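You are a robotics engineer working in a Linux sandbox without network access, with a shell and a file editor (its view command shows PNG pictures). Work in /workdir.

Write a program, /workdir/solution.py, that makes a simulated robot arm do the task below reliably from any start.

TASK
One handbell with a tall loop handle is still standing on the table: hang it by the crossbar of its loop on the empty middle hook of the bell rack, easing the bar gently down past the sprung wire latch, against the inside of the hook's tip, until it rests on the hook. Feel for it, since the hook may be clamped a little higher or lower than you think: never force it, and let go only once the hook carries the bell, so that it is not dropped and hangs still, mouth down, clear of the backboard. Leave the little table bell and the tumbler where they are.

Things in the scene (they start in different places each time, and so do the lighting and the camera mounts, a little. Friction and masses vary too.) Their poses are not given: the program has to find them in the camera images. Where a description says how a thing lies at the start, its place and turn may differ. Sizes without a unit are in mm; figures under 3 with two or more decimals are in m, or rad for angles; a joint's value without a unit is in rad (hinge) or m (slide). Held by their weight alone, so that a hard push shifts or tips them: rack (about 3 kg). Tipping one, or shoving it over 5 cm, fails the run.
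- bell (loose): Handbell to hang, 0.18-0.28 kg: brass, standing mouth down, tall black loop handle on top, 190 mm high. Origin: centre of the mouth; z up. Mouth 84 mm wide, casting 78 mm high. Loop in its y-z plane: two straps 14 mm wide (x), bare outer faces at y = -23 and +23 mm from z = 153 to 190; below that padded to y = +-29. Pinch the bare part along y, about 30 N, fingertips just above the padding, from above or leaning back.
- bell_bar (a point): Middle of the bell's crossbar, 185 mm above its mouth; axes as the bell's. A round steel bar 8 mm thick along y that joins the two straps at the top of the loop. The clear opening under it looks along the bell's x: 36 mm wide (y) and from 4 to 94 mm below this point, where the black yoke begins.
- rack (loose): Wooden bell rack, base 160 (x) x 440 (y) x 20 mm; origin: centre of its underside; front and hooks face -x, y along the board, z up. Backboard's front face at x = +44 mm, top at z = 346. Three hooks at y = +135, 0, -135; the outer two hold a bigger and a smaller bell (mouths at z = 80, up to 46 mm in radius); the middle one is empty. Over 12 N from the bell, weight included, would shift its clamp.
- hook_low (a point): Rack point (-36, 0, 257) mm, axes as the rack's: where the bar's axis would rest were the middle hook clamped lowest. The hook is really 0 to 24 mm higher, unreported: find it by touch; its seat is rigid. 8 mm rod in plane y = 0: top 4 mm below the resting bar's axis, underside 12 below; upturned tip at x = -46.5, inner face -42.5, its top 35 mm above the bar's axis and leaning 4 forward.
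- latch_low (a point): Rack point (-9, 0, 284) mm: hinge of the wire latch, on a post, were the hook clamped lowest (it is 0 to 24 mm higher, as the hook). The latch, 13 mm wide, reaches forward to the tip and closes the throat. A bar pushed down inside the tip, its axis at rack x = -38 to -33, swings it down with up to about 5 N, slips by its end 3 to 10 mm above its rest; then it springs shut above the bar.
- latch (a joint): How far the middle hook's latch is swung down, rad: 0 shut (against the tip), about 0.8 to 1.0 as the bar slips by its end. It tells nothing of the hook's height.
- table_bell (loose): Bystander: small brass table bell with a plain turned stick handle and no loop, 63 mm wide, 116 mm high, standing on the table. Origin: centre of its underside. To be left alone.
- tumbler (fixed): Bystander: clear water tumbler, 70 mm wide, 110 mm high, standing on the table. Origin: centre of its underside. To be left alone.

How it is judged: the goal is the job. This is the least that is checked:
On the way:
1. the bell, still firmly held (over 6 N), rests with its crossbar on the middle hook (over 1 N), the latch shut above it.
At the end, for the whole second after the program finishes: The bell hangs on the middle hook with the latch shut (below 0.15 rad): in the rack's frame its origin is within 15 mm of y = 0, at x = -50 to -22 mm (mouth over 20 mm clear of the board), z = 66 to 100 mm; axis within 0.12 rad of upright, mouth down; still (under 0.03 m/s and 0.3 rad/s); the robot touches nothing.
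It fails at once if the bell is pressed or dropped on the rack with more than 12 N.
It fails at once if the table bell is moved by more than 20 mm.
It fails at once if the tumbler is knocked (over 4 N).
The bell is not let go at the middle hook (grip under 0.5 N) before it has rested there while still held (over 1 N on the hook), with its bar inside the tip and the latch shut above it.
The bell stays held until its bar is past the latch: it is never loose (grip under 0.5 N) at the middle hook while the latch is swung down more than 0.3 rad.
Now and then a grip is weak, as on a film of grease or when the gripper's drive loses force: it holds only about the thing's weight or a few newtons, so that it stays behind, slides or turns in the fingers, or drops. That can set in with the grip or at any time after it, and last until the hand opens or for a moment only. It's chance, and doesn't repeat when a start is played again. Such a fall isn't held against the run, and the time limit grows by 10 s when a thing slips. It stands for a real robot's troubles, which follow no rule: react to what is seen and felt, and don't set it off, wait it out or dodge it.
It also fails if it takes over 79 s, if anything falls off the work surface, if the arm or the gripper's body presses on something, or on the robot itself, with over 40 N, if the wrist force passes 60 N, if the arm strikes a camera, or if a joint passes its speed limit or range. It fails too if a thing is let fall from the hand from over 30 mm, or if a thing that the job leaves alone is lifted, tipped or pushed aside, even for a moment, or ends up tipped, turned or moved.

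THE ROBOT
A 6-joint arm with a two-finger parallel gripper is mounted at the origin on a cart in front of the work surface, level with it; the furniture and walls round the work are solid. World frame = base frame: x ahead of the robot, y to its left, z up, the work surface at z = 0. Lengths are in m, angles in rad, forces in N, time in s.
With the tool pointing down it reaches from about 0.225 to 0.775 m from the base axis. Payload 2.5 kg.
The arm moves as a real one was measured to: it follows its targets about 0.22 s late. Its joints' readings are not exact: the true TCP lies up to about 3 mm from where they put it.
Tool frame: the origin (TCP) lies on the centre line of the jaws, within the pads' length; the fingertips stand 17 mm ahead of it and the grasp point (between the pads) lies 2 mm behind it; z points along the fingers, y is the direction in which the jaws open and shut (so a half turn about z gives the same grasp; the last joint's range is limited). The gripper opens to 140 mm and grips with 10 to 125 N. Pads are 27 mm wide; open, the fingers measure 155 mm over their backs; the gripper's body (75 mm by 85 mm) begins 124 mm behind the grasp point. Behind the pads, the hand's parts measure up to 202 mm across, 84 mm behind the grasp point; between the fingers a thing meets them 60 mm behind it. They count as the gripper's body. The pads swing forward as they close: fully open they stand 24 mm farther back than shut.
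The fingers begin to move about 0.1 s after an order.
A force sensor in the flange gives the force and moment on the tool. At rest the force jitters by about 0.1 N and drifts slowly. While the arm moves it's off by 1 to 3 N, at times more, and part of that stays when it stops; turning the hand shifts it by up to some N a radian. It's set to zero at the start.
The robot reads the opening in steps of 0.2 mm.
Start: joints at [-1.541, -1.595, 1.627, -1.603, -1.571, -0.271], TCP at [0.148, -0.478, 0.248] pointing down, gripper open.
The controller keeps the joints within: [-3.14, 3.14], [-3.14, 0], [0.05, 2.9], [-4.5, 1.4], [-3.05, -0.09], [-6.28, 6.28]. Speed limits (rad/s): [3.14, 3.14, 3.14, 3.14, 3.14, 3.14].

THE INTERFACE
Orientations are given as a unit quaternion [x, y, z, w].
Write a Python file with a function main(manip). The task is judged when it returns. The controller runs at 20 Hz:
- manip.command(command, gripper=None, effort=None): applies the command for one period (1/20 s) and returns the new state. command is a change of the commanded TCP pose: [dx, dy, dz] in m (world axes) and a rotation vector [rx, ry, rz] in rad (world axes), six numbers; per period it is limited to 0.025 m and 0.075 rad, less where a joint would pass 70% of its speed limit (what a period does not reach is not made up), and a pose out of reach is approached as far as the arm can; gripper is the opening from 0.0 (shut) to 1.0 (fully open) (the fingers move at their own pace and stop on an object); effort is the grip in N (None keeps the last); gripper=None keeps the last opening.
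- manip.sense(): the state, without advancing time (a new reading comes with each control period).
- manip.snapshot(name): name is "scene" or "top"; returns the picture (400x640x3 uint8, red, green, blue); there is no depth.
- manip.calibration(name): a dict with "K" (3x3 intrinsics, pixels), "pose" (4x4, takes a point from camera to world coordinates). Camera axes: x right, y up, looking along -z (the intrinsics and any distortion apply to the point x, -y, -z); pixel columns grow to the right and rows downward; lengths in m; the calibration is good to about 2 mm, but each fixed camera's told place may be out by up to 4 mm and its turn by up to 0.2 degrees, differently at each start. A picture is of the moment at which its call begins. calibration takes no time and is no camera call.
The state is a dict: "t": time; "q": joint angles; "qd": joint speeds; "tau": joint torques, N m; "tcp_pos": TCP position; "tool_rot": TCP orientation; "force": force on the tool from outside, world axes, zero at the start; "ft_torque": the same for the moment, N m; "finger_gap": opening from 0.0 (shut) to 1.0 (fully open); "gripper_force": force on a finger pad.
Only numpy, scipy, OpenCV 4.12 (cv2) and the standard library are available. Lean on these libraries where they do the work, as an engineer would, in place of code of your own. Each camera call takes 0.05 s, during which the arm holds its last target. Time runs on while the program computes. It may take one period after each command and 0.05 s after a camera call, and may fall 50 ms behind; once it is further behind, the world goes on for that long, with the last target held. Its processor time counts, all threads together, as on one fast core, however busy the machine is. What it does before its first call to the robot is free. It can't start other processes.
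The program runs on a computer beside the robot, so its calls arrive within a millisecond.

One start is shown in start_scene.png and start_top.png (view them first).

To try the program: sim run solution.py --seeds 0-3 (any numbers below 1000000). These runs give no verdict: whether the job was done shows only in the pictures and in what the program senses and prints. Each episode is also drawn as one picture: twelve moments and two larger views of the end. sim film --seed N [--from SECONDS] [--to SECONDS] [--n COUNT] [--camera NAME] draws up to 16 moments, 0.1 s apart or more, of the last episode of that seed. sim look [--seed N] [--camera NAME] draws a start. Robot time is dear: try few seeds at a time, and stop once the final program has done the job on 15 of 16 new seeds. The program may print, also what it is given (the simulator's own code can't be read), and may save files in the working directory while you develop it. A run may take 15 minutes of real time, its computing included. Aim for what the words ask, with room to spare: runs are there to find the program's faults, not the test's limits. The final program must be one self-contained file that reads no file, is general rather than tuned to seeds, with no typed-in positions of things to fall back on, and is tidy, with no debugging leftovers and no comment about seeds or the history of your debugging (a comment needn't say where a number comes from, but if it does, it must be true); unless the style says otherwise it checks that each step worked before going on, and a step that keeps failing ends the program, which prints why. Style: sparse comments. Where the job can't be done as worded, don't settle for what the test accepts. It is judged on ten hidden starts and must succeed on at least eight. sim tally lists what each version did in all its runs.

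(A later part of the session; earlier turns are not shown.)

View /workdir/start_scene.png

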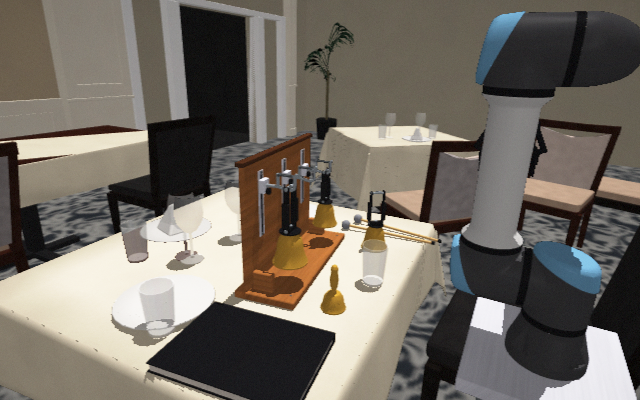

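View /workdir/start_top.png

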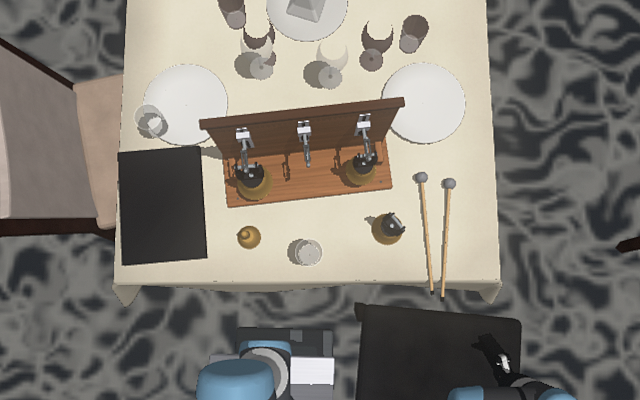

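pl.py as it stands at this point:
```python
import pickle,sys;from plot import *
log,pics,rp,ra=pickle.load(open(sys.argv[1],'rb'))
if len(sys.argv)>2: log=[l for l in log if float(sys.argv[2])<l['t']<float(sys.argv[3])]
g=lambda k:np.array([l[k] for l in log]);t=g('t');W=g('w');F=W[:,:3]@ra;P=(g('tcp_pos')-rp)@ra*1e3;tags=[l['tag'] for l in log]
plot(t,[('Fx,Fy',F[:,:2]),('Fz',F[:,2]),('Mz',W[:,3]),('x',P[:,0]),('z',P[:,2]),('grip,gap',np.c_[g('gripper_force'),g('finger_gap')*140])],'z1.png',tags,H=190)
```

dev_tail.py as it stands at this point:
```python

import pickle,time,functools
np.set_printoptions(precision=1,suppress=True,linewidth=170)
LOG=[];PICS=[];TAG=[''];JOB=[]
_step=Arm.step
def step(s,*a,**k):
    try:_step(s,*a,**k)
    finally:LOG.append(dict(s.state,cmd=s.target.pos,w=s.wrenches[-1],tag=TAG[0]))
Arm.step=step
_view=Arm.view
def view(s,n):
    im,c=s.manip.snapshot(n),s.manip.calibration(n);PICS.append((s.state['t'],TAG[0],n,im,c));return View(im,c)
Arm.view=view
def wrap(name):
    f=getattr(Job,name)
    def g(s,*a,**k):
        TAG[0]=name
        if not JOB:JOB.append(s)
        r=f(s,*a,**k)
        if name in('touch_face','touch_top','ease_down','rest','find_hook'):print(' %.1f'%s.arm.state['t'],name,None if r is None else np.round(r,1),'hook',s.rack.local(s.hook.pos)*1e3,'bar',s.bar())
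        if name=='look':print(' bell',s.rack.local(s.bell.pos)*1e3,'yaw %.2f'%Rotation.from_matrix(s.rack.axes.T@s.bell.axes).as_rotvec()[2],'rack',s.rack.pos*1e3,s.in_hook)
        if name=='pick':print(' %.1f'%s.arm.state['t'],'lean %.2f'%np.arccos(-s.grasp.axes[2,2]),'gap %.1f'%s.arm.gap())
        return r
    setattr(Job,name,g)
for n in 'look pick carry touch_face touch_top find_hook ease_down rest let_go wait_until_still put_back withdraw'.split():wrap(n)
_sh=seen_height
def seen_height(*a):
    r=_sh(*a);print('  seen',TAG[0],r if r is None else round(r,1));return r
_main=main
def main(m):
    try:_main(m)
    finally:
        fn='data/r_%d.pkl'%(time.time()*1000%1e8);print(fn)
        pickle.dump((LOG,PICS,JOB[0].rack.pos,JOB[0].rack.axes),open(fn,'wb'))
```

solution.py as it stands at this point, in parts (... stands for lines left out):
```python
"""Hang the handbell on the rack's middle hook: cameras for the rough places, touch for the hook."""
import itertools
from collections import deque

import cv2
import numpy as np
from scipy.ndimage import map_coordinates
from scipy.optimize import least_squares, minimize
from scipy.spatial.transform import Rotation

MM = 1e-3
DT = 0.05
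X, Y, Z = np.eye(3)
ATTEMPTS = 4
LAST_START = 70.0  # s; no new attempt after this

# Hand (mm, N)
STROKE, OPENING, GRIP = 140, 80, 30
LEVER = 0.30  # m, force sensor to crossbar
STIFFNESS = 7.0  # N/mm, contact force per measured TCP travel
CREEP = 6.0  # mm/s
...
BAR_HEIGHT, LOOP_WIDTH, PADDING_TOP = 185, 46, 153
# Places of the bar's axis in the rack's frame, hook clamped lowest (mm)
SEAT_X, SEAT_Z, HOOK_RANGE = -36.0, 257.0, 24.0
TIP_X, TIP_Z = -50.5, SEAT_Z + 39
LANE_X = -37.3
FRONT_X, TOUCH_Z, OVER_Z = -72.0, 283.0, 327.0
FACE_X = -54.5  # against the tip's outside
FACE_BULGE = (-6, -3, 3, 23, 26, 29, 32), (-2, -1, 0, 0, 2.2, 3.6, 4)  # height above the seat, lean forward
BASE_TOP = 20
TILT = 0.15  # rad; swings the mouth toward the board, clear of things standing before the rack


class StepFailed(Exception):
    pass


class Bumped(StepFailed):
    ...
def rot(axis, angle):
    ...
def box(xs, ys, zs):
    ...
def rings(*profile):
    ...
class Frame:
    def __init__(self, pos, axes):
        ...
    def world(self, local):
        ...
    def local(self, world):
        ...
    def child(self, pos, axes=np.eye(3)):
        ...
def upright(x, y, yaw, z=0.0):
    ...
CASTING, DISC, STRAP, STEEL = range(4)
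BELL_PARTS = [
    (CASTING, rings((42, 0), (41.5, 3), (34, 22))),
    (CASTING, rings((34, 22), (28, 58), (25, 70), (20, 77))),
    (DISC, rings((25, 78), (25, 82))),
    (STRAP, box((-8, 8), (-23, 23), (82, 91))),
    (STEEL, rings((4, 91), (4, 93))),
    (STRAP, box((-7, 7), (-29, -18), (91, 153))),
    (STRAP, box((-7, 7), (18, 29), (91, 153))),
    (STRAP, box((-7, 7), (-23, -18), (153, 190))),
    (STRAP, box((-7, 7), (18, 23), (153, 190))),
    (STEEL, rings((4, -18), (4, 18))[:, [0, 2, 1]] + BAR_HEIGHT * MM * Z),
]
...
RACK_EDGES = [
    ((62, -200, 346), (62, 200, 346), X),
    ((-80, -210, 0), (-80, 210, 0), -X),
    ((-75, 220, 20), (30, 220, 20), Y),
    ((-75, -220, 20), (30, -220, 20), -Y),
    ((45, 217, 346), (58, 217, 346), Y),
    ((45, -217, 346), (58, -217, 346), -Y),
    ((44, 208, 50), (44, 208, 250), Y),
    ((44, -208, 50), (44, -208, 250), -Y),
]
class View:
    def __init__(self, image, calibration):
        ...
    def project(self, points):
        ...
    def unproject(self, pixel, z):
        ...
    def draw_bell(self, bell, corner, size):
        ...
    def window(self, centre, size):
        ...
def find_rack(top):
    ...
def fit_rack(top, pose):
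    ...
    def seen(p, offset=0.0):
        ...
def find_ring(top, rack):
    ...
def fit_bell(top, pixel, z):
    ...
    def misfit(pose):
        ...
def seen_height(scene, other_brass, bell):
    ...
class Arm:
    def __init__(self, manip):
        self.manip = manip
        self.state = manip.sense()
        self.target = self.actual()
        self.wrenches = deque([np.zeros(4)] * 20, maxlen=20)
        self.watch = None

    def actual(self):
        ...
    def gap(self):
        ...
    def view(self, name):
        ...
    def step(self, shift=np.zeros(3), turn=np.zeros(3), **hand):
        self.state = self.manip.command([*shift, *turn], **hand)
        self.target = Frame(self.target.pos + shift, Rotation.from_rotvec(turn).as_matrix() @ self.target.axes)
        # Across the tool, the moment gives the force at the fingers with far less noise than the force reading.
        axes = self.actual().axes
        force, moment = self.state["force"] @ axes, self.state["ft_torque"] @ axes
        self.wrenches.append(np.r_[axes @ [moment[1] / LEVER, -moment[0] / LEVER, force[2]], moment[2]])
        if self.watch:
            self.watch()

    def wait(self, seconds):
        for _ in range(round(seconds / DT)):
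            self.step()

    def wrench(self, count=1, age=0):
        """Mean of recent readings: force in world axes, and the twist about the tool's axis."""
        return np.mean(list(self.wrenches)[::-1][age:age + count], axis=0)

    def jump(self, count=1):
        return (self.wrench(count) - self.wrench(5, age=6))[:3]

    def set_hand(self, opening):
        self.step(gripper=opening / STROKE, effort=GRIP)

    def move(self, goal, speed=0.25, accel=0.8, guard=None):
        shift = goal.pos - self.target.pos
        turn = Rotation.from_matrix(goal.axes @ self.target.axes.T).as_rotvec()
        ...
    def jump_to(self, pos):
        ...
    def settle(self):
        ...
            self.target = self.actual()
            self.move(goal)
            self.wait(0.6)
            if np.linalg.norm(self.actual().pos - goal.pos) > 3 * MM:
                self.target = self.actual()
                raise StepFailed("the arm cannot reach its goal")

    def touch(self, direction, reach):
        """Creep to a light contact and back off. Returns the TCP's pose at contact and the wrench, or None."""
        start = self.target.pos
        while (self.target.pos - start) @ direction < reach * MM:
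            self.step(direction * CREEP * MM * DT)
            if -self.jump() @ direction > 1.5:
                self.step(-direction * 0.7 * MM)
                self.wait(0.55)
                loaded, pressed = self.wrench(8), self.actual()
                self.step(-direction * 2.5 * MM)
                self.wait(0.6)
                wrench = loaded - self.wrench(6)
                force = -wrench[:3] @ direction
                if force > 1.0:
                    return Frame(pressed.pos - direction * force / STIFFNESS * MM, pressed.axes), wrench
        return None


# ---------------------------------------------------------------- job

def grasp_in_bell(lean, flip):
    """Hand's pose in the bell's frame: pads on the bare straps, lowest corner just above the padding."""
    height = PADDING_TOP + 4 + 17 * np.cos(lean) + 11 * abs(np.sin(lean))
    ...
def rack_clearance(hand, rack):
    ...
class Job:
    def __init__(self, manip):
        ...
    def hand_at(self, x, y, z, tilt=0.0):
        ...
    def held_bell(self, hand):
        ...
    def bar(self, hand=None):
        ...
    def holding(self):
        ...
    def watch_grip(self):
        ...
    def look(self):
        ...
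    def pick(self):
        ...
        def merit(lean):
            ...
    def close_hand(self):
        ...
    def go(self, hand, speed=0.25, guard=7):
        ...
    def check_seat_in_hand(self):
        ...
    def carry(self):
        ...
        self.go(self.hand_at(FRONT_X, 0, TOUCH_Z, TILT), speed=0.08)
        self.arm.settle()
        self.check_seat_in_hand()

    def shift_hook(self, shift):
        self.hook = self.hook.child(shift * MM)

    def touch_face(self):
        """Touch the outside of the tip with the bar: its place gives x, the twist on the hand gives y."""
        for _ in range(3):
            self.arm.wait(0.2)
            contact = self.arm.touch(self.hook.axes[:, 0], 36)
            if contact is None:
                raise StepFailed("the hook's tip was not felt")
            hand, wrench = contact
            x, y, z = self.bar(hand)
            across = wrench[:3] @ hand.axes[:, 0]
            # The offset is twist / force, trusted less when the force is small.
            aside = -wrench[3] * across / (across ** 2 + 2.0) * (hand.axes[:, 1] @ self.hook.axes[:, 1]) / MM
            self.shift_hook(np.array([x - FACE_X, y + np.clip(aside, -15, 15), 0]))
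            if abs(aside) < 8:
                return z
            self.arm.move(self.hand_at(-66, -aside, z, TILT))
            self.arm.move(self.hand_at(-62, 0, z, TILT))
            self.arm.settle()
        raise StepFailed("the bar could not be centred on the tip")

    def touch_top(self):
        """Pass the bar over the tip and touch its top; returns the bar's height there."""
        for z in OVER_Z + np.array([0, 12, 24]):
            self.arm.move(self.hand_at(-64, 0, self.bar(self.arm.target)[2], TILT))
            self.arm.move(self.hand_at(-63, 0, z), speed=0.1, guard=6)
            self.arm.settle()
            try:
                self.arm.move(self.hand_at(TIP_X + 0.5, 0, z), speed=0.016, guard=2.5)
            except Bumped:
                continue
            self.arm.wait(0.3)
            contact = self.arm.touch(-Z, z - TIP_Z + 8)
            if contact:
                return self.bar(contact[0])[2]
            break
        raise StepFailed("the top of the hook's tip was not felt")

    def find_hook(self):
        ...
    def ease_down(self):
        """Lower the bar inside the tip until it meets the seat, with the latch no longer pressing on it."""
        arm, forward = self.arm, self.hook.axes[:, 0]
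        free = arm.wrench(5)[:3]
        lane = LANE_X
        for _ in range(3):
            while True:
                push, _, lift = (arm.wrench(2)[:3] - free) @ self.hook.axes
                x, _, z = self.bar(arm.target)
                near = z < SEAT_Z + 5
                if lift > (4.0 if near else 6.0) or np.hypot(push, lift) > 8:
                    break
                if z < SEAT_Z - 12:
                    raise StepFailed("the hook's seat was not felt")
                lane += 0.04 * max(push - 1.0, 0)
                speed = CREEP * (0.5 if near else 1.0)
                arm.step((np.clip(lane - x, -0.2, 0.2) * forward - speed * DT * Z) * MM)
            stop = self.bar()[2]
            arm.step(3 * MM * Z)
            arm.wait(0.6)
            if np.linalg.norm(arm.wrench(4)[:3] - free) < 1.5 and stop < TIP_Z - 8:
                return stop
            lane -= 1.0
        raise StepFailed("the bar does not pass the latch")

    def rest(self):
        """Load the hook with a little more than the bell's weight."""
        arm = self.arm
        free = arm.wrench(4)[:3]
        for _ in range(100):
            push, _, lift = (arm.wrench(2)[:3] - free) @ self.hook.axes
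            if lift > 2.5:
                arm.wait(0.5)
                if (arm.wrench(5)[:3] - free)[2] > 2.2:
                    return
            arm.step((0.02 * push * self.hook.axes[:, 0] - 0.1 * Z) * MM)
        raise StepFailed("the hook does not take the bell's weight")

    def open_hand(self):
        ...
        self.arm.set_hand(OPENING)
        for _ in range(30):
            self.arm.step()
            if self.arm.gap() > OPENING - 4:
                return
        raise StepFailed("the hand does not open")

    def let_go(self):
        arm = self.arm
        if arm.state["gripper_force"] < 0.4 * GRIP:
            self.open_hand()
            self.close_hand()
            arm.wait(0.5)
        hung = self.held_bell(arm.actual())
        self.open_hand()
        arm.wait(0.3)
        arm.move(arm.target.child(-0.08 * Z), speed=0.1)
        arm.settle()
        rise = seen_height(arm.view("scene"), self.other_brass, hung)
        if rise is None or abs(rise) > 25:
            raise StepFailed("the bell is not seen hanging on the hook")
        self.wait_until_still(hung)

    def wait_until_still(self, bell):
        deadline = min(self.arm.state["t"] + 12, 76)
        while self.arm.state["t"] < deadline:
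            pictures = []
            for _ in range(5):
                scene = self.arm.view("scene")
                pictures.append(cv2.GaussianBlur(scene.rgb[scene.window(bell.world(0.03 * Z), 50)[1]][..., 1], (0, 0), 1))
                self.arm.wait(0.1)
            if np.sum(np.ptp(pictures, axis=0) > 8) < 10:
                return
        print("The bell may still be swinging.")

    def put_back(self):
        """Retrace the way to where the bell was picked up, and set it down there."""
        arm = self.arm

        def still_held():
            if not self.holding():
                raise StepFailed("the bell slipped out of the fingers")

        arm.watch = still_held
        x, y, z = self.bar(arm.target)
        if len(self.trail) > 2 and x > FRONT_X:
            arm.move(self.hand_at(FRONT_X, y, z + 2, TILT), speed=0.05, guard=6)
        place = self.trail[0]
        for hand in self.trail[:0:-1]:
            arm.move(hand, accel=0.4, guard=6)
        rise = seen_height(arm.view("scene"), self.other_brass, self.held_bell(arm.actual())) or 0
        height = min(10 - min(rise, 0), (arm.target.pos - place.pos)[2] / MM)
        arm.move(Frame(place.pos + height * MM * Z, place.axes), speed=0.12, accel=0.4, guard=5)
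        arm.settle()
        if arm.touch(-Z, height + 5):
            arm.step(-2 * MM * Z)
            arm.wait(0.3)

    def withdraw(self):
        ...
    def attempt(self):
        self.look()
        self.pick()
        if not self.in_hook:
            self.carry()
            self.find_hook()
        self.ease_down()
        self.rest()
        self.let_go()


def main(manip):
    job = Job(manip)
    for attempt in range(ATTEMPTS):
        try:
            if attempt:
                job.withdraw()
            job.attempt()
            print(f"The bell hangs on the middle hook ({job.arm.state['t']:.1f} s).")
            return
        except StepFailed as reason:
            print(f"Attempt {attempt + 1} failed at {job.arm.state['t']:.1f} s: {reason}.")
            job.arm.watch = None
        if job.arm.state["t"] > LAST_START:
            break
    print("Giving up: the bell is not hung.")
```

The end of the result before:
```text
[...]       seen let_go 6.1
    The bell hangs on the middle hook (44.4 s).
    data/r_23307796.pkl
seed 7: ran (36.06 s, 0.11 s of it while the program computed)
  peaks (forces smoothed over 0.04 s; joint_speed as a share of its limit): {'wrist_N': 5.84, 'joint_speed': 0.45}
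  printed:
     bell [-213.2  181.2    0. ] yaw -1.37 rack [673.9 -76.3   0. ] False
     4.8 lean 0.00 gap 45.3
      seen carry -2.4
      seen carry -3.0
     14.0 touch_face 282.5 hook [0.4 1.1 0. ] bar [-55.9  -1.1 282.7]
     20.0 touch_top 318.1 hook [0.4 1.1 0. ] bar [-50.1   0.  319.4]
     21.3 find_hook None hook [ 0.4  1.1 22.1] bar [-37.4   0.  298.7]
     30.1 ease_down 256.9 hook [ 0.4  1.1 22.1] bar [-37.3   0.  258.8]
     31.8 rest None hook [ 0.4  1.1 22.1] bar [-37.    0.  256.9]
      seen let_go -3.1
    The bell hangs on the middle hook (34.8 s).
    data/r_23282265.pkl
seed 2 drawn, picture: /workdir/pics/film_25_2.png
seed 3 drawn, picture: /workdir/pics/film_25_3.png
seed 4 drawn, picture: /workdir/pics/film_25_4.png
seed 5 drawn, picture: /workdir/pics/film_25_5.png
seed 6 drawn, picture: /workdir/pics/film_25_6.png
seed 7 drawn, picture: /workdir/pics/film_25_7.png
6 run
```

```bash
cd /workdir; python3 pl.py data/r_23307796.pkl 9 34; cat > t6.py <<'E'
import pickle,sys,numpy as np,cv2
from solution import *
np.set_printoptions(precision=2,suppress=True,linewidth=200)
for fn in sys.argv[1:]:
    log,pics,rp,ra=pickle.load(open(fn,'rb'));P=[p for p in pics if p[1]=='wait_until_still']
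    V=[View(p[3],p[4]) for p in P];w=V[0].window(rp+ra@[-.036,0,.115],44)[1]
    I=np.array([cv2.GaussianBlur(v.rgb[w][...,1],(0,0),1) for v in V]);m=I.mean(0);gy,gx=np.gradient(m)
    mask=cv2.dilate(V[0].bright_brass[w].astype(np.uint8),np.ones((3,3)))>0;mask[:,:6]=0;mask[:,-6:]=0
    A=np.c_[gx[mask],gy[mask]];s=np.array([np.linalg.lstsq(A,(i-m)[mask])[0] for i in I])
    print(fn,P[0][0],P[-1][0]);print(s[:,0]);print([int(np.sum(np.ptp(I[i:i+5],axis=0)>8)) for i in range(0,len(I),5)])
E
python3 t6.py data/r_23307796.pkl data/r_23255341.pkl data/r_23238534.pkl data/r_23282265.pkl
```

View /workdir/z1.png

View /workdir/pics/film_25_6.png

```text
data/r_23307796.pkl 32.3667 44.2667
[-0.23  0.4   0.49 -0.04 -0.49 -0.31  0.26  0.5   0.07 -0.47 -0.42  0.19  0.49  0.18 -0.37 -0.47  0.05  0.48  0.28 -0.27 -0.47 -0.06  0.43  0.35 -0.17 -0.48 -0.16  0.36  0.38 -0.07 -0.42 -0.23  0.27
  0.39 -0.01 -0.36 -0.27  0.18  0.4   0.1  -0.31 -0.29  0.08  0.38  0.15 -0.23 -0.31 -0.01  0.3   0.19 -0.17 -0.28 -0.06  0.23  0.19 -0.08 -0.27 -0.09  0.18  0.2  -0.04 -0.22 -0.11  0.11  0.18  0.
 -0.18 -0.08  0.05  0.15  0.05 -0.12 -0.13 -0.01  0.12  0.07 -0.07 -0.09 -0.01  0.06]
[355, 332, 321, 314, 290, 281, 251, 252, 213, 179, 150, 113, 68, 45, 28, 1]
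data/r_23255341.pkl 36.3667 46.0167
[ 0.08 -0.07 -0.11  0.    0.1   0.08 -0.03 -0.1  -0.02  0.09  0.09 -0.02 -0.1  -0.06  0.06  0.07 -0.   -0.09 -0.05  0.03  0.07  0.02 -0.07 -0.06  0.03  0.07  0.02 -0.05 -0.06  0.01  0.07  0.03 -0.02
 -0.05 -0.    0.05  0.03 -0.01 -0.04 -0.01  0.01  0.03 -0.01 -0.03 -0.01  0.02  0.03 -0.   -0.02 -0.01  0.02  0.03 -0.01 -0.02 -0.    0.    0.01  0.   -0.02 -0.    0.02  0.02  0.    0.   -0.  ]
[228, 206, 193, 156, 122, 98, 74, 51, 35, 20, 18, 13, 5]
data/r_23238534.pkl 34.2167 39.3667
[ 0.29 -0.16 -0.37 -0.12  0.27  0.29 -0.05 -0.28 -0.13  0.16  0.26  0.01 -0.17 -0.14  0.09  0.15  0.05 -0.12 -0.12  0.03  0.1   0.03 -0.05 -0.06 -0.01  0.02  0.02  0.01  0.    0.   -0.    0.   -0.
  0.   -0.  ]
[359, 310, 201, 102, 56, 11, 0]
data/r_23282265.pkl 33.9583 34.6083
[ 0.03 -0.   -0.01 -0.02  0.  ]
[1]
```

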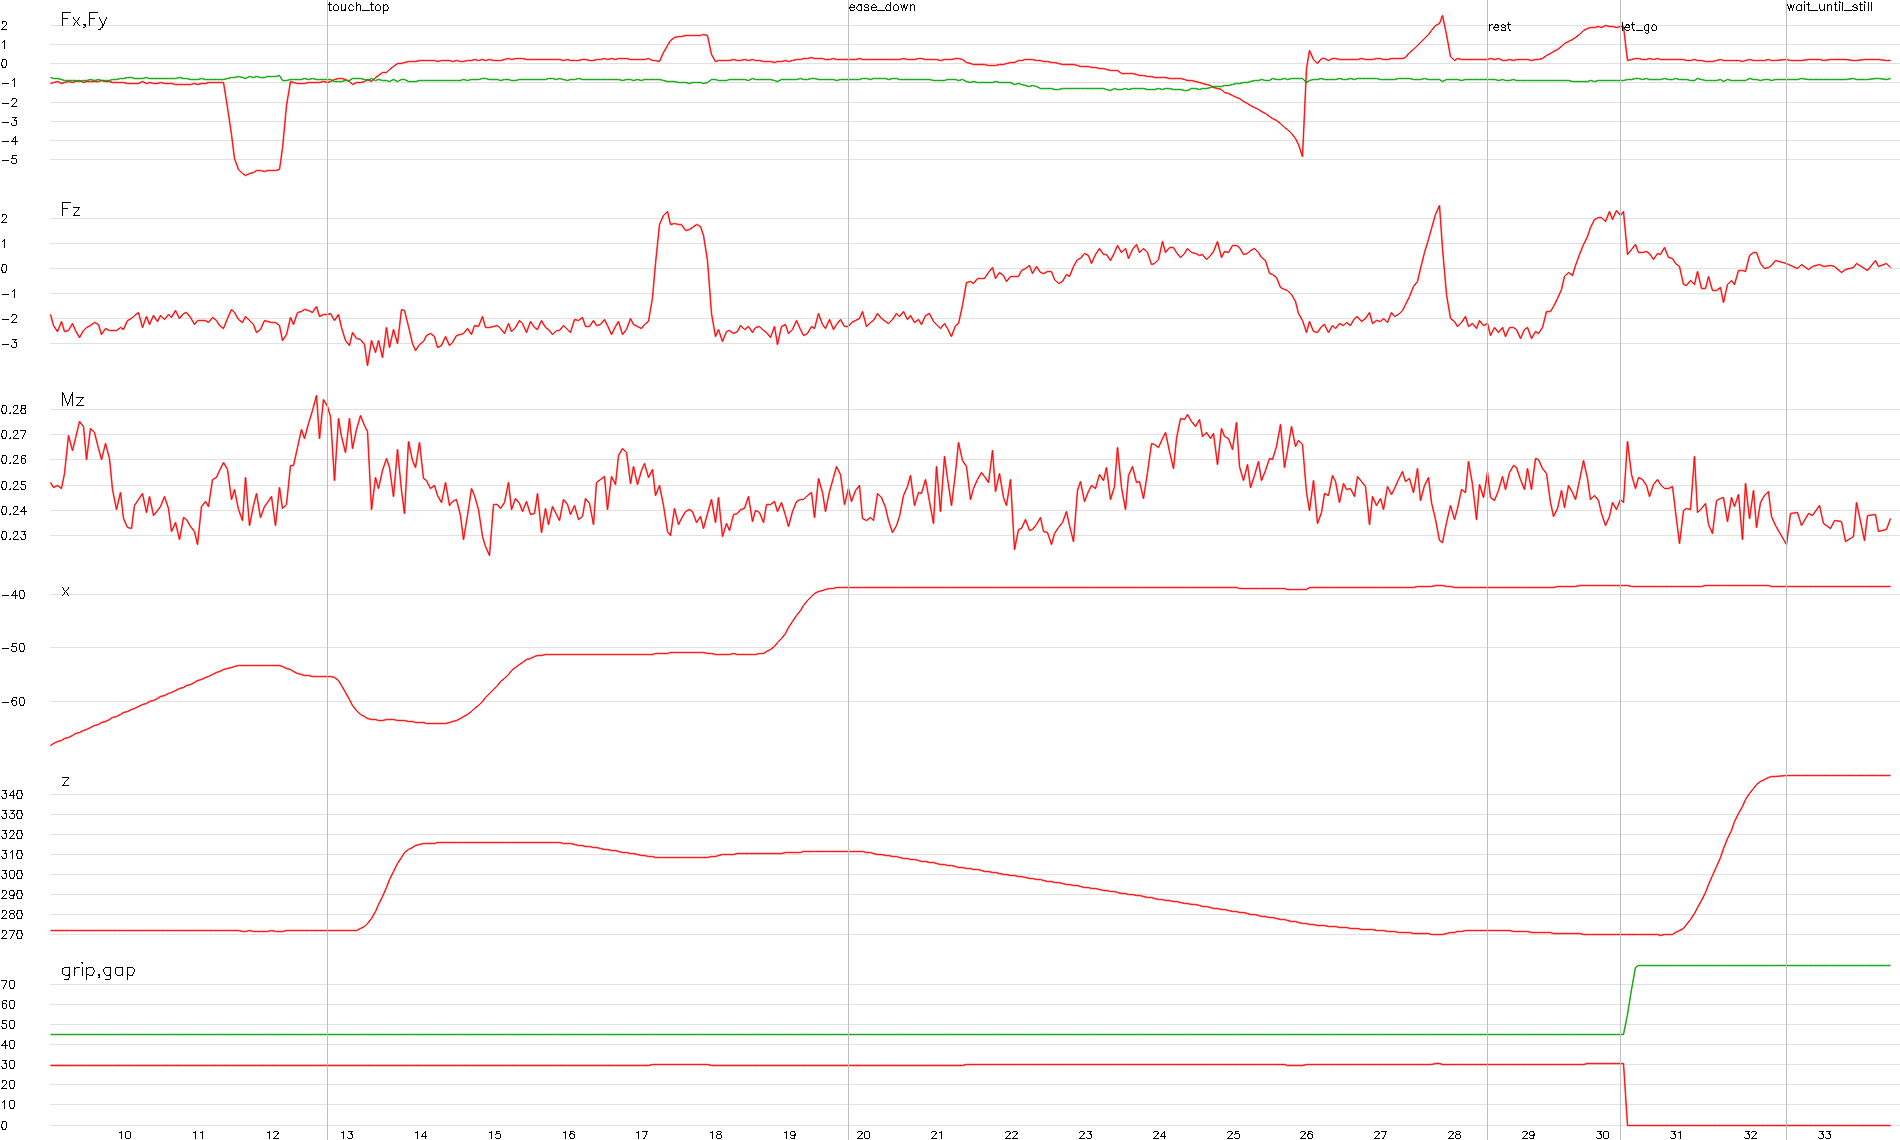

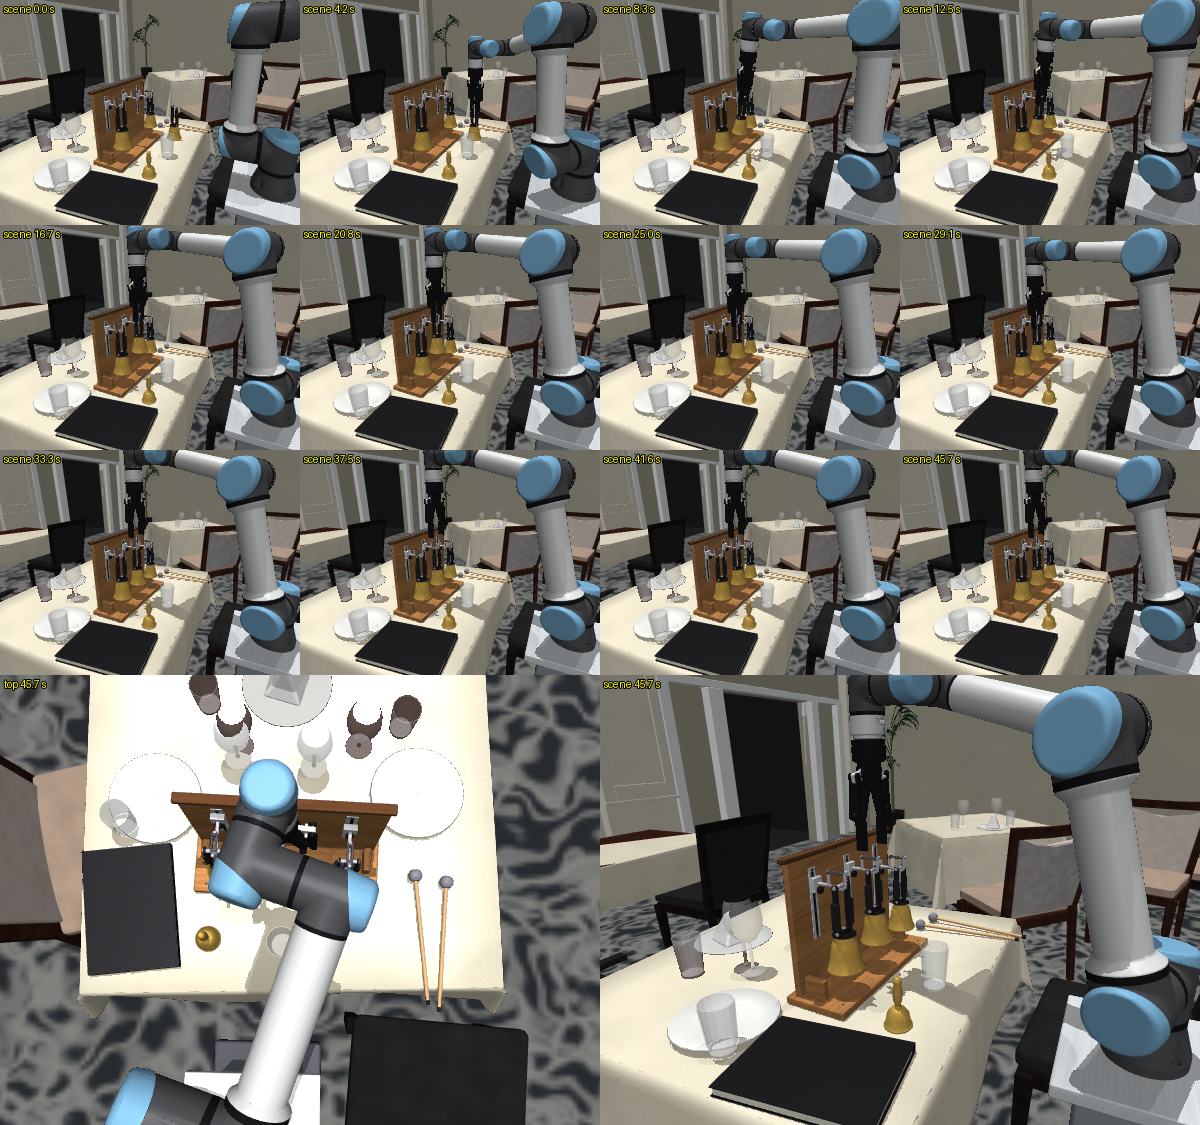

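```bash
cd /workdir; python3 - <<'E'
s=open('solution.py').read()
def rep(a,b):
    global s
    assert s.count(a)==1,(s.count(a),a)
    s=s.replace(a,b)
def between(a,b,new):
    global s
    i=s.index(a);j=s.index(b,i);s=s[:i]+new+s[j:]
rep("self.wrenches = deque([np.zeros(4)] * 20, maxlen=20)","self.forces = deque([np.zeros(3)] * 20, maxlen=20)")
rep("self.wrenches.append(np.r_[axes @ [moment[1] / LEVER, -moment[0] / LEVER, force[2]], moment[2]])","self.forces.append(axes @ [moment[1] / LEVER, -moment[0] / LEVER, force[2]])")
between("    def wrench(self","    def set_hand",'''    def force(self, count=1, age=0):
        return np.mean(list(self.forces)[::-1][age:age + count], axis=0)

    def jump(self, count=1):
        return self.force(count) - self.force(5, age=6)

''')
between("    def touch(self, direction","# ------",'''    def touch(self, direction, reach):
        """Creep to a light contact and back off; returns the hand's pose at contact, or None."""
        start = self.target.pos
        while (self.target.pos - start) @ direction < reach * MM:
            self.step(direction * CREEP * MM * DT)
            if -self.jump() @ direction > 1.5:
                self.step(-direction * 0.9 * MM)
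                self.wait(0.35)
                loaded, pressed = self.force(4), self.actual()
                self.step(-direction * 2.5 * MM)
                self.wait(0.45)
                force = (self.force(4) - loaded) @ direction
                if force > 1.0:
                    return Frame(pressed.pos - direction * force / STIFFNESS * MM, pressed.axes)
        return None


''')
between("    def touch_face","    def touch_top",'''    def touch_face(self):
        """Touch the outside of the tip with the bar; returns the bar's height there."""
        self.arm.wait(0.2)
        contact = self.arm.touch(self.hook.axes[:, 0], 36)
        if contact is None:
            raise StepFailed("the hook's tip was not felt")
        x, _, z = self.bar(contact)
        self.shift_hook((x - FACE_X) * X)
        return z

''')
rep("self.bar(contact[0])[2]","self.bar(contact)[2]")
s=s.replace("arm.wrench(5)[:3]","arm.force(5)").replace("arm.wrench(2)[:3]","arm.force(2)").replace("arm.wrench(4)[:3]","arm.force(4)")
rep("            stop = self.bar()[2]\n            arm.step(3 * MM * Z)","            stop = self.bar()[2]\n            arm.step(3.5 * MM * Z)")
rep("                return stop\n","                return\n")
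rep('''    def rest(self):''','''    def centre(self):
        """Touch the hook with one strap, then put the middle of the bar over the seat, so that the bell hangs plumb."""
        z = self.bar(self.arm.target)[2]
        self.arm.move(self.hand_at(SEAT_X, 0, z))
        contact = self.arm.touch(self.hook.axes[:, 1], 2 * SIDE_PLAY)
        if contact is None:
            raise StepFailed("the side of the hook was not felt")
        self.shift_hook((self.bar(contact)[1] - SIDE_PLAY) * Y)
        self.arm.move(self.hand_at(SEAT_X, 0, z), speed=0.03)
        self.arm.wait(0.5)

    def rest(self):''')
rep("        self.ease_down()\n","        self.ease_down()\n        self.centre()\n")
rep("BASE_TOP = 20\n","SIDE_PLAY = 14.0  # from the middle until a strap meets the hook\nBASE_TOP = 20\n")
between("    def wait_until_still","    def put_back",'''    def wait_until_still(self, bell):
        deadline = min(self.arm.state["t"] + 15, TIME_LIMIT - 3)
        while self.arm.state["t"] < deadline:
            centres = []
            for _ in range(6):
                scene = self.arm.view("scene")
                window = scene.window(bell.world(0.03 * Z), 60)[1]
                centres.append(center_of_mass((scene.bright_brass > self.other_brass)[window]))
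                self.arm.wait(0.1)
            if np.ptp(centres, axis=0).max() < 0.35:
                return
        print("The bell may still be swinging.")

''')
rep("import map_coordinates","import center_of_mass, map_coordinates")
rep("LAST_START = 70.0  # s; no new attempt after this","TIME_LIMIT = 79.0")
rep("> LAST_START","> TIME_LIMIT - 10")
open('solution.py','w').write(s)
d=open('dev_tail.py').read()
d=d.replace("w=s.wrenches[-1]","w=np.r_[s.forces[-1],0]").replace("'ease_down','rest'","'ease_down','centre','rest'").replace("ease_down rest","ease_down centre rest")
d+='''
import scipy.ndimage
def center_of_mass(a):
    r=scipy.ndimage.center_of_mass(a);COM.append(r)
    if len(COM)%6==0:print('  swing',np.round(np.ptp(COM[-6:],axis=0)*100),a.sum())
    return r
COM=[]
'''
open('dev_tail.py','w').write(d)
E
cat > inject.py <<'E'

class Faulty:
    def __init__(s,m,phase,delay,kind,n):
        s.m=m;s.phase,s.delay,s.kind,s.n=phase,delay,kind,n;s.t0=None;s.done=False;s.k=0
    def __getattr__(s,a):return getattr(s.m,a)
    def command(s,c,gripper=None,effort=None):
        t=s.m.sense()['t']
        if TAG[0]==s.phase and s.t0 is None:s.t0=t
        if s.done or s.t0 is None or t<s.t0+s.delay:return s.m.command(c,gripper=gripper,effort=effort)
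        if s.k==0:print(' INJECT',s.kind,'%.1f'%t,JOB[0].bar())
        s.k+=1
        if s.kind=='weak':
            if gripper:s.done=True
            return dict(s.m.command(c,gripper=gripper,effort=effort),gripper_force=3.)
        st=s.m.command(c,gripper=(46.3/140 if s.k<=s.n else 0))
        if s.k>s.n+2:s.done=True
        return dict(st,gripper_force=30.,finger_gap=45.2/140)
_main2=main
def main(m):_main2(Faulty(m,*FAULT))
E
cat > both.py <<'E'
_c=Job.centre
def centre(s):
    _c(s);z=s.bar(s.arm.target)[2];print('other side',s.bar(s.arm.touch(-s.hook.axes[:,1],25)));s.arm.move(s.hand_at(SEAT_X,0,z),speed=.03);s.arm.wait(.5)
Job.centre=centre
E
cat > inj.sh <<'E'
cd /workdir; (cat solution.py dev_tail.py inject.py $3; echo "FAULT=$2") > dev_$1.py; sim run dev_$1.py --seeds $1-$1 > out_$1.txt 2>&1; rm dev_$1.py
E
bash inj.sh 6 "('touch_face',1.5,'drop',6)" both.py; bash inj.sh 8 "('carry',2.2,'drop',6)" both.py; cat out_6.txt out_8.txt
```

```text
seed 6: stopped at 57.01 s: the program stopped with an error, or used up its computing time (57.01 s, 0.11 s of it while the program computed)
  peaks (forces smoothed over 0.04 s; joint_speed as a share of its limit): {'wrist_N': 5.85, 'joint_speed': 0.53}
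  printed:
    Traceback (most recent call last):
      File "/workdir/dev_6.py", line 718, in main
        def main(m):_main2(Faulty(m,*FAULT))
                    ~~~~~~^^^^^^^^^^^^^^^^^^
      File "/workdir/dev_6.py", line 692, in main
        pickle.dump((LOG,PICS,JOB[0].rack.pos,JOB[0].rack.axes),open(fn,'wb'))
        ~~~~~~~~~~~^^^^^^^^^^^^^^^^^^^^^^^^^^^^^^^^^^^^^^^^^^^^^^^^^^^^^^^^^^^
    OSError: [Errno 27] File too large
     bell [-150.5 -203.7    0. ] yaw 0.97 rack [647.9 -70.    0. ] False
     4.3 lean 0.00 gap 45.1
      seen carry 3.3
      seen carry 3.1
     INJECT drop 9.7 [-65.6   0.  282.7]
     12.3 touch_face 282.5 hook [-1.7 -0.   0. ] bar [-56.    0.  282.7]
     17.6 touch_top 320.0 hook [-1.7 -0.   0. ] bar [-50.    0.  321.6]
     18.9 find_hook None hook [-1.9 -0.  24. ] bar [-37.4   0.  298.7]
     27.6 ease_down None hook [-1.9 -0.  24. ] bar [-37.3   0.  259.5]
     32.8 centre None hook [-1.9  2.5 24. ] bar [-36.1   0.1 259.5]
    other side [-36.1 -13.7 259.5]
     39.5 rest None hook [-1.9  2.5 24. ] bar [-35.9  -0.  256.8]
      seen let_go 6.2
      swing [ 372. 1357.] 658
      swing [ 358. 1327.] 661
      swing [ 353. 1338.] 591
      swing [ 365. 1297.] 619
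      swing [ 367. 1283.] 689
      swing [ 357. 1312.] 636
      swing [ 312. 1205.] 643
      swing [ 331. 1256.] 681
      swing [ 345. 1257.] 614
      swing [ 334. 1189.] 612
      swing [ 328. 1194.] 675
      swing [ 294. 1150.] 654
      swing [ 307. 1153.] 643
      swing [ 310. 1116.] 686
      swing [ 293. 1067.] 641
      swing [ 282. 1077.] 612
      swing [ 255. 1010.] 659
    The bell may still be swinging.
    The bell hangs on the middle hook (57.0 s).
    data/r_23484168.pkl
seed 6 drawn, picture: /workdir/pics/film_26_6.png
1 run
seed 8: stopped at 58.25 s: the program stopped with an error, or used up its computing time (58.25 s, 0.1 s of it while the program computed)
  peaks (forces smoothed over 0.04 s; joint_speed as a share of its limit): {'wrist_N': 5.6, 'joint_speed': 0.56}
  printed:
    Traceback (most recent call last):
      File "/workdir/dev_8.py", line 718, in main
        def main(m):_main2(Faulty(m,*FAULT))
                    ~~~~~~^^^^^^^^^^^^^^^^^^
      File "/workdir/dev_8.py", line 692, in main
        pickle.dump((LOG,PICS,JOB[0].rack.pos,JOB[0].rack.axes),open(fn,'wb'))
        ~~~~~~~~~~~^^^^^^^^^^^^^^^^^^^^^^^^^^^^^^^^^^^^^^^^^^^^^^^^^^^^^^^^^^^
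    OSError: [Errno 27] File too large
     bell [-195.4  157.7    0. ] yaw 1.07 rack [637.6 -57.3   0. ] False
     4.9 lean 0.00 gap 45.3
      seen carry 2.5
     INJECT drop 7.2 [-141.1   77.3  326.8]
      seen carry -0.0
     13.2 touch_face 282.6 hook [-0.8 -0.   0. ] bar [-56.    0.  282.8]
     18.6 touch_top 318.8 hook [-0.8 -0.   0. ] bar [-50.    0.  320.5]
     19.9 find_hook None hook [-0.8  0.  22.8] bar [-37.4   0.  298.8]
     28.6 ease_down None hook [-0.8  0.  22.8] bar [-37.3   0.  259.5]
     33.9 centre None hook [-0.8  2.  22.8] bar [-36.1   0.1 259.6]
    other side [-36.1 -13.7 259.5]
     40.8 rest None hook [-0.8  2.  22.8] bar [-35.9  -0.  256.7]
      seen let_go 6.1
      swing [191. 790.] 669
      swing [195. 769.] 652
      swing [179. 736.] 627
      swing [182. 743.] 648
      swing [175. 713.] 671
      swing [187. 712.] 663
      swing [144. 675.] 671
      swing [146. 653.] 665
      swing [159. 661.] 639
      swing [144. 623.] 645
      swing [145. 623.] 663
      swing [141. 618.] 664
      swing [130. 562.] 666
      swing [129. 580.] 663
      swing [128. 556.] 653
      swing [106. 525.] 653
      swing [113. 511.] 663
    The bell may still be swinging.
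    The bell hangs on the middle hook (58.2 s).
    data/r_23699734.pkl
seed 8 drawn, picture: /workdir/pics/film_27_8.png
1 run
```

```bash
cd /workdir; cat > ed.py <<'E'
class Ed:
    def __init__(s,fn='solution.py'):s.fn=fn;s.s=open(fn).read()
    def rep(s,a,b):
        assert s.s.count(a)==1,(s.s.count(a),a);s.s=s.s.replace(a,b)
    def between(s,a,b,new):
        i=s.s.index(a);j=s.s.index(b,i);s.s=s.s[:i]+new+s.s[j:]
    def save(s):open(s.fn,'w').write(s.s)
E
python3 - <<'E'
from ed import *
e=Ed()
e.between("    def let_go","    def put_back",'''    def ease_open(self):
        """Loosen the grip slowly, so that the pads' friction lets the bell creep to plumb without a swing."""
        self.arm.watch = None
        for opening in self.arm.gap() + np.arange(-1, 3.5, 0.05):
            self.arm.set_hand(opening)
        self.open_hand()

    def swing(self, bell):
        """Travel, in pixels, of the casting's image over one period of its swing."""
        centres = []
        for _ in range(6):
            scene = self.arm.view("scene")
            own = (scene.bright_brass > self.other_brass)[scene.window(bell.world(0.03 * Z), 60)[1]]
            if not own.any():
                raise StepFailed("the bell is not seen hanging on the hook")
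            centres.append(center_of_mass(own))
            self.arm.wait(0.1)
        return np.ptp(centres, axis=0).max()

    def let_go(self):
        arm = self.arm
        if arm.state["gripper_force"] < 0.4 * GRIP:
            self.open_hand()
            self.close_hand()
            arm.wait(0.5)
        hung = self.held_bell(arm.actual())
        self.ease_open()
        for _ in range(2):
            if arm.state["t"] > TIME_LIMIT - 12 or self.swing(hung) < 2 * STILL:
                break
            self.close_hand()
            self.ease_open()
        arm.move(arm.target.child(-0.08 * Z), speed=0.12)
        arm.settle()
        rise = seen_height(arm.view("scene"), self.other_brass, hung)
        if rise is None or abs(rise) > 25:
            raise StepFailed("the bell is not seen hanging on the hook")
        deadline = min(arm.state["t"] + 15, TIME_LIMIT - 3)
        while self.swing(hung) > STILL:
            if arm.state["t"] > deadline:
                print("The bell is still swinging a little.")
                break

''')
e.rep("BASE_TOP = 20\n","BASE_TOP = 20\nSTILL = 0.5  # pixels\n")
e.save()
d=Ed('dev_tail.py');d.rep("PICS.append((s.state['t'],TAG[0],n,im,c));","len(PICS)<24 and TAG[0]!='swing' and PICS.append((s.state['t'],TAG[0],n,im,c));");d.rep("wait_until_still","swing ease_open");d.save()
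E
bash inj.sh 6 "('touch_face',1.5,'drop',6)"; cat out_6.txt; python3 -c "
import pickle,glob,os,numpy as np
np.set_printoptions(precision=2,suppress=True,linewidth=170)
log,pics,rp,ra=pickle.load(open(max(glob.glob('data/r_*'),key=os.path.getmtime),'rb'))
for l in log:
  if 9.6<l['t']<10.3 or l['tag']=='ease_open': print('%.2f'%l['t'],l['w'][:3]@ra,'%.1f %.2f'%(l['gripper_force'],l['finger_gap']*140))
"
```

```text
seed 6: ran (49.96 s, 0.11 s of it while the program computed)
  peaks (forces smoothed over 0.04 s; joint_speed as a share of its limit): {'wrist_N': 5.62, 'joint_speed': 0.53}
  printed:
     bell [-150.5 -203.7    0. ] yaw 0.97 rack [647.9 -70.    0. ] False
     4.3 lean 0.00 gap 45.1
      seen carry 3.3
      seen carry 3.1
     INJECT drop 9.7 [-65.6   0.  282.7]
     12.6 touch_face 282.5 hook [0.2 0.  0. ] bar [-56.1   0.  282.7]
     17.2 touch_top 324.2 hook [0.2 0.  0. ] bar [-50.1   0.  325.8]
     18.4 find_hook None hook [-0.7  0.  28.2] bar [-37.4   0.  298.7]
     27.0 ease_down None hook [-0.7  0.  28.2] bar [-37.3   0.  259.9]
     32.3 centre None hook [-0.7  2.5 28.2] bar [-36.1   0.1 259.9]
     34.5 rest None hook [-0.7  2.5 28.2] bar [-35.8   0.  256.9]
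      swing [ 27. 118.] 677
      swing [5. 7.] 682
      seen swing -0.0
      swing [ 4. 12.] 679
    The bell hangs on the middle hook (48.7 s).
    data/r_23801035.pkl
seed 6 drawn, picture: /workdir/pics/film_28_6.png
1 run
9.61 [-0.98 -0.87 -2.12] 29.9 45.10
9.66 [-0.91 -0.87 -2.49] 29.9 45.10
9.71 [-0.94 -0.84 -2.34] 29.9 45.10
9.76 [-0.99 -0.86 -2.09] 30.0 45.20
9.81 [-0.99 -0.83 -2.08] 30.0 45.20
9.86 [-0.43 -0.71 -2.45] 30.0 45.20
9.91 [-0.59 -0.85 -2.31] 30.0 45.20
9.96 [-0.72 -0.81 -2.45] 30.0 45.20
10.01 [-0.88 -0.8  -2.57] 30.0 45.20
10.06 [-1.07 -0.75 -2.36] 30.0 45.20
10.11 [-1.18 -0.73 -2.2 ] 30.0 45.20
10.16 [-0.3  -0.59 -1.95] 30.0 45.20
10.21 [-0.63 -0.75 -1.74] 32.4 45.10
10.26 [-0.52 -0.77 -2.27] 32.4 45.10
34.56 [ 1.22 -0.62  1.66] 30.5 44.95
34.61 [ 1.23 -0.65  1.7 ] 30.5 44.95
34.66 [ 1.21 -0.63  1.93] 30.5 44.95
34.71 [ 1.2  -0.65  1.85] 30.5 44.95
34.76 [ 1.2  -0.62  1.84] 30.5 44.95
34.81 [ 1.21 -0.64  1.82] 30.5 44.95
34.86 [ 1.21 -0.64  2.07] 30.5 44.95
34.91 [ 1.2  -0.66  1.91] 30.5 44.95
34.96 [ 1.2  -0.64  1.64] 30.5 44.95
35.01 [ 1.2  -0.66  1.87] 30.5 44.95
35.06 [ 1.21 -0.65  1.77] 30.5 44.95
35.11 [ 1.19 -0.67  1.69] 30.5 44.95
35.16 [ 1.21 -0.68  1.94] 30.5 44.95
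35.21 [ 1.19 -0.67  1.8 ] 30.5 44.95
35.26 [ 1.2  -0.66  1.76] 30.5 44.95
35.31 [ 1.2  -0.66  1.98] 30.5 44.95
35.36 [ 1.19 -0.67  1.69] 30.5 44.95
35.41 [ 1.19 -0.64  1.71] 30.5 44.95
35.46 [ 1.17 -0.64  1.76] 30.4 44.95
35.51 [ 1.19 -0.66  1.89] 29.3 45.10
35.56 [ 1.21 -0.66  1.57] 28.3 45.10
35.61 [ 1.21 -0.69  1.63] 27.2 45.10
35.66 [ 1.2  -0.69  1.8 ] 26.2 45.10
35.71 [ 1.18 -0.67  1.42] 25.1 45.26
35.76 [ 1.14 -0.66  1.48] 24.1 45.26
35.81 [ 1.1  -0.66  1.57] 23.1 45.26
35.86 [ 1.1  -0.7   1.54] 22.0 45.41
35.91 [ 1.16 -0.68  1.39] 21.0 45.41
35.96 [ 1.21 -0.71  1.53] 20.1 45.41
36.01 [ 1.32 -0.71  1.39] 19.2 45.41
36.06 [ 1.41 -0.73  1.49] 18.4 45.57
36.11 [ 1.53 -0.72  1.87] 17.8 45.57
36.16 [ 1.59 -0.72  1.32] 17.2 45.57
36.21 [ 1.57 -0.72  1.29] 16.7 45.57
36.26 [ 1.62 -0.73  1.05] 16.1 45.72
36.31 [ 1.65 -0.74  1.08] 15.5 45.72
36.36 [ 1.72 -0.76  0.94] 15.0 45.72
36.41 [ 1.8  -0.76  0.46] 14.4 45.88
36.46 [ 1.81 -0.74  0.66] 13.9 45.88
36.51 [ 1.79 -0.79  0.78] 13.3 45.88
36.56 [ 1.72 -0.77  0.67] 12.8 46.03
36.61 [ 1.69 -0.79  0.84] 12.3 46.03
36.66 [ 1.65 -0.76  0.8 ] 11.8 46.03
36.71 [ 1.6  -0.76  1.01] 11.3 46.03
36.76 [ 1.56 -0.72  0.95] 10.8 46.19
36.81 [ 1.58 -0.74  1.08] 10.3 46.19
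36.86 [ 1.58 -0.78  0.82] 9.8 46.19
36.91 [ 1.6  -0.82  0.76] 9.3 46.34
36.96 [ 1.63 -0.77  0.6 ] 8.8 46.34
37.01 [ 1.7  -0.77  0.9 ] 8.4 46.34
37.06 [ 1.73 -0.8   0.39] 7.9 46.34
37.11 [ 1.74 -0.79  0.48] 7.5 46.50
37.16 [ 1.71 -0.8   0.53] 7.0 46.50
37.21 [ 1.72 -0.79  0.35] 6.6 46.50
37.26 [ 1.63 -0.8   0.37] 6.2 46.66
37.31 [ 1.58 -0.8   0.39] 5.8 46.66
37.36 [ 1.57 -0.78  0.53] 5.4 46.66
37.41 [ 1.53 -0.82  0.73] 5.0 46.81
37.46 [ 1.48 -0.82  0.4 ] 4.7 46.81
37.51 [ 1.5  -0.78  0.67] 4.3 46.81
37.56 [ 1.48 -0.78  0.53] 4.0 46.81
37.61 [ 1.51 -0.82  0.46] 3.7 46.96
37.66 [ 1.52 -0.83  0.33] 3.3 46.96
37.71 [ 1.52 -0.82  0.46] 3.1 46.96
37.76 [ 1.54 -0.83  0.15] 2.8 47.12
37.81 [ 1.55 -0.83 -0.  ] 2.5 47.12
37.86 [ 1.58 -0.83  0.26] 2.3 47.12
37.91 [ 1.48 -0.83 -0.17] 2.1 47.27
37.96 [ 1.49 -0.82  0.02] 1.8 47.27
38.01 [ 1.43 -0.84  0.16] 1.6 47.27
38.06 [ 1.41 -0.83  0.15] 1.4 47.43
38.11 [ 1.33 -0.81  0.29] 1.2 47.43
38.16 [ 1.32 -0.84  0.27] 1.1 47.43
38.21 [ 1.38 -0.81 -0.18] 0.9 47.43
38.26 [ 1.29 -0.84  0.09] 0.8 47.58
38.31 [ 1.3  -0.8  -0.13] 0.6 47.58
38.36 [ 1.17 -0.81 -0.04] 0.5 47.58
38.41 [ 0.98 -0.82  0.2 ] 0.4 47.74
38.46 [ 0.79 -0.76  0.28] 0.3 47.74
38.51 [ 0.59 -0.79  0.42] 0.2 47.74
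38.56 [ 0.46 -0.79  0.06] 0.1 47.89
38.61 [ 0.35 -0.78  0.41] 0.1 47.89
38.66 [ 0.29 -0.77  0.57] 0.0 47.89
38.71 [ 0.25 -0.77  0.55] 0.0 48.05
38.76 [ 0.25 -0.75  0.74] 0.0 48.05
38.81 [ 0.25 -0.8   0.61] 0.0 48.05
38.86 [ 0.27 -0.8   0.69] 0.0 48.20
38.91 [ 0.25 -0.78  0.51] 0.0 48.20
38.96 [ 0.23 -0.8   0.62] 0.0 48.20
39.01 [ 0.25 -0.76  0.85] 0.0 48.36
39.06 [ 0.24 -0.78  0.59] 0.0 48.36
39.11 [ 0.26 -0.77  0.57] 0.0 48.36
39.16 [ 0.22 -0.8   0.81] 0.0 58.28
39.21 [ 0.21 -0.78  0.76] 0.0 70.68
39.26 [ 0.25 -0.77  0.79] 0.0 79.52
40.71 [ 0.93 -0.8   2.1 ] 32.4 44.95
40.76 [ 0.98 -0.83  1.88] 32.4 44.95
40.81 [ 0.94 -0.83  1.9 ] 32.4 44.95
40.86 [ 0.93 -0.84  1.86] 32.4 44.95
40.91 [ 0.98 -0.84  1.87] 32.4 44.95
40.96 [ 0.94 -0.86  1.87] 32.4 44.95
41.01 [ 0.96 -0.83  2.04] 32.4 44.95
41.06 [ 0.97 -0.84  1.8 ] 32.4 44.95
41.11 [ 0.94 -0.83  1.66] 32.4 44.95
41.16 [ 0.93 -0.85  1.98] 32.4 44.95
41.21 [ 0.95 -0.84  1.91] 32.4 44.95
41.26 [ 0.97 -0.84  1.9 ] 32.4 44.95
41.31 [ 0.92 -0.82  2.08] 32.4 44.95
41.36 [ 0.96 -0.83  1.89] 32.4 44.95
41.41 [ 0.9  -0.84  1.82] 32.4 44.95
41.46 [ 0.94 -0.85  1.97] 32.4 44.95
41.51 [ 0.94 -0.83  1.81] 32.4 44.95
41.56 [ 0.93 -0.85  1.86] 31.4 44.95
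41.61 [ 0.95 -0.83  1.78] 30.4 44.95
41.66 [ 0.97 -0.85  1.45] 29.3 45.10
41.71 [ 0.96 -0.87  1.56] 28.3 45.10
41.76 [ 0.99 -0.83  1.73] 27.2 45.10
41.81 [ 1.02 -0.84  1.71] 26.2 45.10
41.86 [ 1.01 -0.85  1.65] 25.1 45.26
41.91 [ 1.01 -0.85  1.46] 24.1 45.26
41.96 [ 0.99 -0.87  1.59] 23.1 45.26
42.01 [ 1.02 -0.83  1.31] 22.1 45.41
42.06 [ 1.   -0.86  1.29] 21.2 45.41
42.11 [ 0.98 -0.84  1.43] 20.3 45.41
42.16 [ 0.97 -0.83  1.49] 19.4 45.41
42.21 [ 0.94 -0.84  1.46] 18.6 45.57
42.26 [ 0.99 -0.83  1.43] 17.9 45.57
42.31 [ 0.96 -0.82  1.39] 17.2 45.57
42.36 [ 0.96 -0.84  1.48] 16.6 45.57
42.41 [ 0.99 -0.82  1.23] 16.0 45.72
42.46 [ 0.98 -0.87  1.25] 15.5 45.72
42.51 [ 0.98 -0.86  1.3 ] 14.9 45.72
42.56 [ 1.01 -0.85  1.27] 14.4 45.88
42.61 [ 0.99 -0.86  1.25] 13.8 45.88
42.66 [ 1.03 -0.85  1.21] 13.3 45.88
42.71 [ 1.   -0.88  1.05] 12.8 46.03
42.76 [ 1.02 -0.85  1.01] 12.3 46.03
42.81 [ 0.99 -0.85  0.98] 11.8 46.03
42.86 [ 1.03 -0.89  1.09] 11.2 46.03
42.91 [ 1.   -0.84  1.12] 10.7 46.19
42.96 [ 1.01 -0.86  1.1 ] 10.3 46.19
43.01 [ 1.   -0.84  1.25] 9.8 46.19
43.06 [ 1.03 -0.86  0.92] 9.3 46.34
43.11 [ 1.03 -0.88  1.29] 8.8 46.34
43.16 [ 1.05 -0.86  1.06] 8.4 46.34
43.21 [ 1.03 -0.89  1.03] 7.9 46.34
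43.26 [ 1.02 -0.89  0.97] 7.5 46.50
43.31 [ 1.03 -0.86  0.73] 7.0 46.50
43.36 [ 1.03 -0.87  0.85] 6.6 46.50
43.41 [ 1.06 -0.89  1.03] 6.2 46.66
43.46 [ 1.02 -0.84  0.76] 5.8 46.66
43.51 [ 1.05 -0.88  0.76] 5.4 46.66
43.56 [ 1.05 -0.9   0.75] 5.0 46.81
43.61 [ 1.03 -0.87  0.58] 4.7 46.81
43.66 [ 1.04 -0.89  0.69] 4.3 46.81
43.71 [ 1.01 -0.9   0.73] 4.0 46.81
43.76 [ 0.99 -0.86  0.66] 3.7 46.96
43.81 [ 0.98 -0.87  0.8 ] 3.3 46.96
43.86 [ 1.01 -0.86  0.71] 3.1 46.96
43.91 [ 0.98 -0.9   0.8 ] 2.8 47.12
43.96 [ 1.   -0.88  0.75] 2.5 47.12
44.01 [ 0.98 -0.87  0.75] 2.3 47.12
44.06 [ 1.   -0.88  0.7 ] 2.1 47.27
44.11 [ 0.97 -0.89  0.58] 1.8 47.27
44.16 [ 0.99 -0.89  0.59] 1.6 47.27
44.21 [ 0.94 -0.88  0.66] 1.4 47.43
44.26 [ 0.95 -0.89  0.49] 1.2 47.43
44.31 [ 0.94 -0.87  0.42] 1.1 47.43
44.36 [ 0.9  -0.86  0.18] 0.9 47.43
44.41 [ 0.87 -0.86  0.38] 0.8 47.58
44.46 [ 0.88 -0.9   0.5 ] 0.6 47.58
44.51 [ 0.85 -0.85  0.31] 0.5 47.58
44.56 [ 0.8  -0.89  0.3 ] 0.4 47.74
44.61 [ 0.75 -0.89  0.32] 0.3 47.74
44.66 [ 0.52 -0.86  0.46] 0.2 47.74
44.71 [ 0.38 -0.87  0.64] 0.1 47.89
44.76 [ 0.3  -0.81  0.79] 0.1 47.89
44.81 [ 0.26 -0.8   0.54] 0.0 47.89
44.86 [ 0.23 -0.82  0.46] 0.0 48.05
44.91 [ 0.23 -0.78  0.64] 0.0 48.05
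44.96 [ 0.27 -0.78  0.76] 0.0 48.05
45.01 [ 0.25 -0.79  0.79] 0.0 48.20
45.06 [ 0.27 -0.8   0.6 ] 0.0 48.20
45.11 [ 0.23 -0.8   0.49] 0.0 48.20
45.16 [ 0.27 -0.78  0.66] 0.0 48.36
45.21 [ 0.25 -0.77  0.33] 0.0 48.36
45.26 [ 0.27 -0.79  0.75] 0.0 48.36
45.31 [ 0.24 -0.77  0.64] 0.0 58.28
45.36 [ 0.24 -0.78  0.59] 0.0 70.68
45.41 [ 0.25 -0.77  0.52] 0.0 79.52
```

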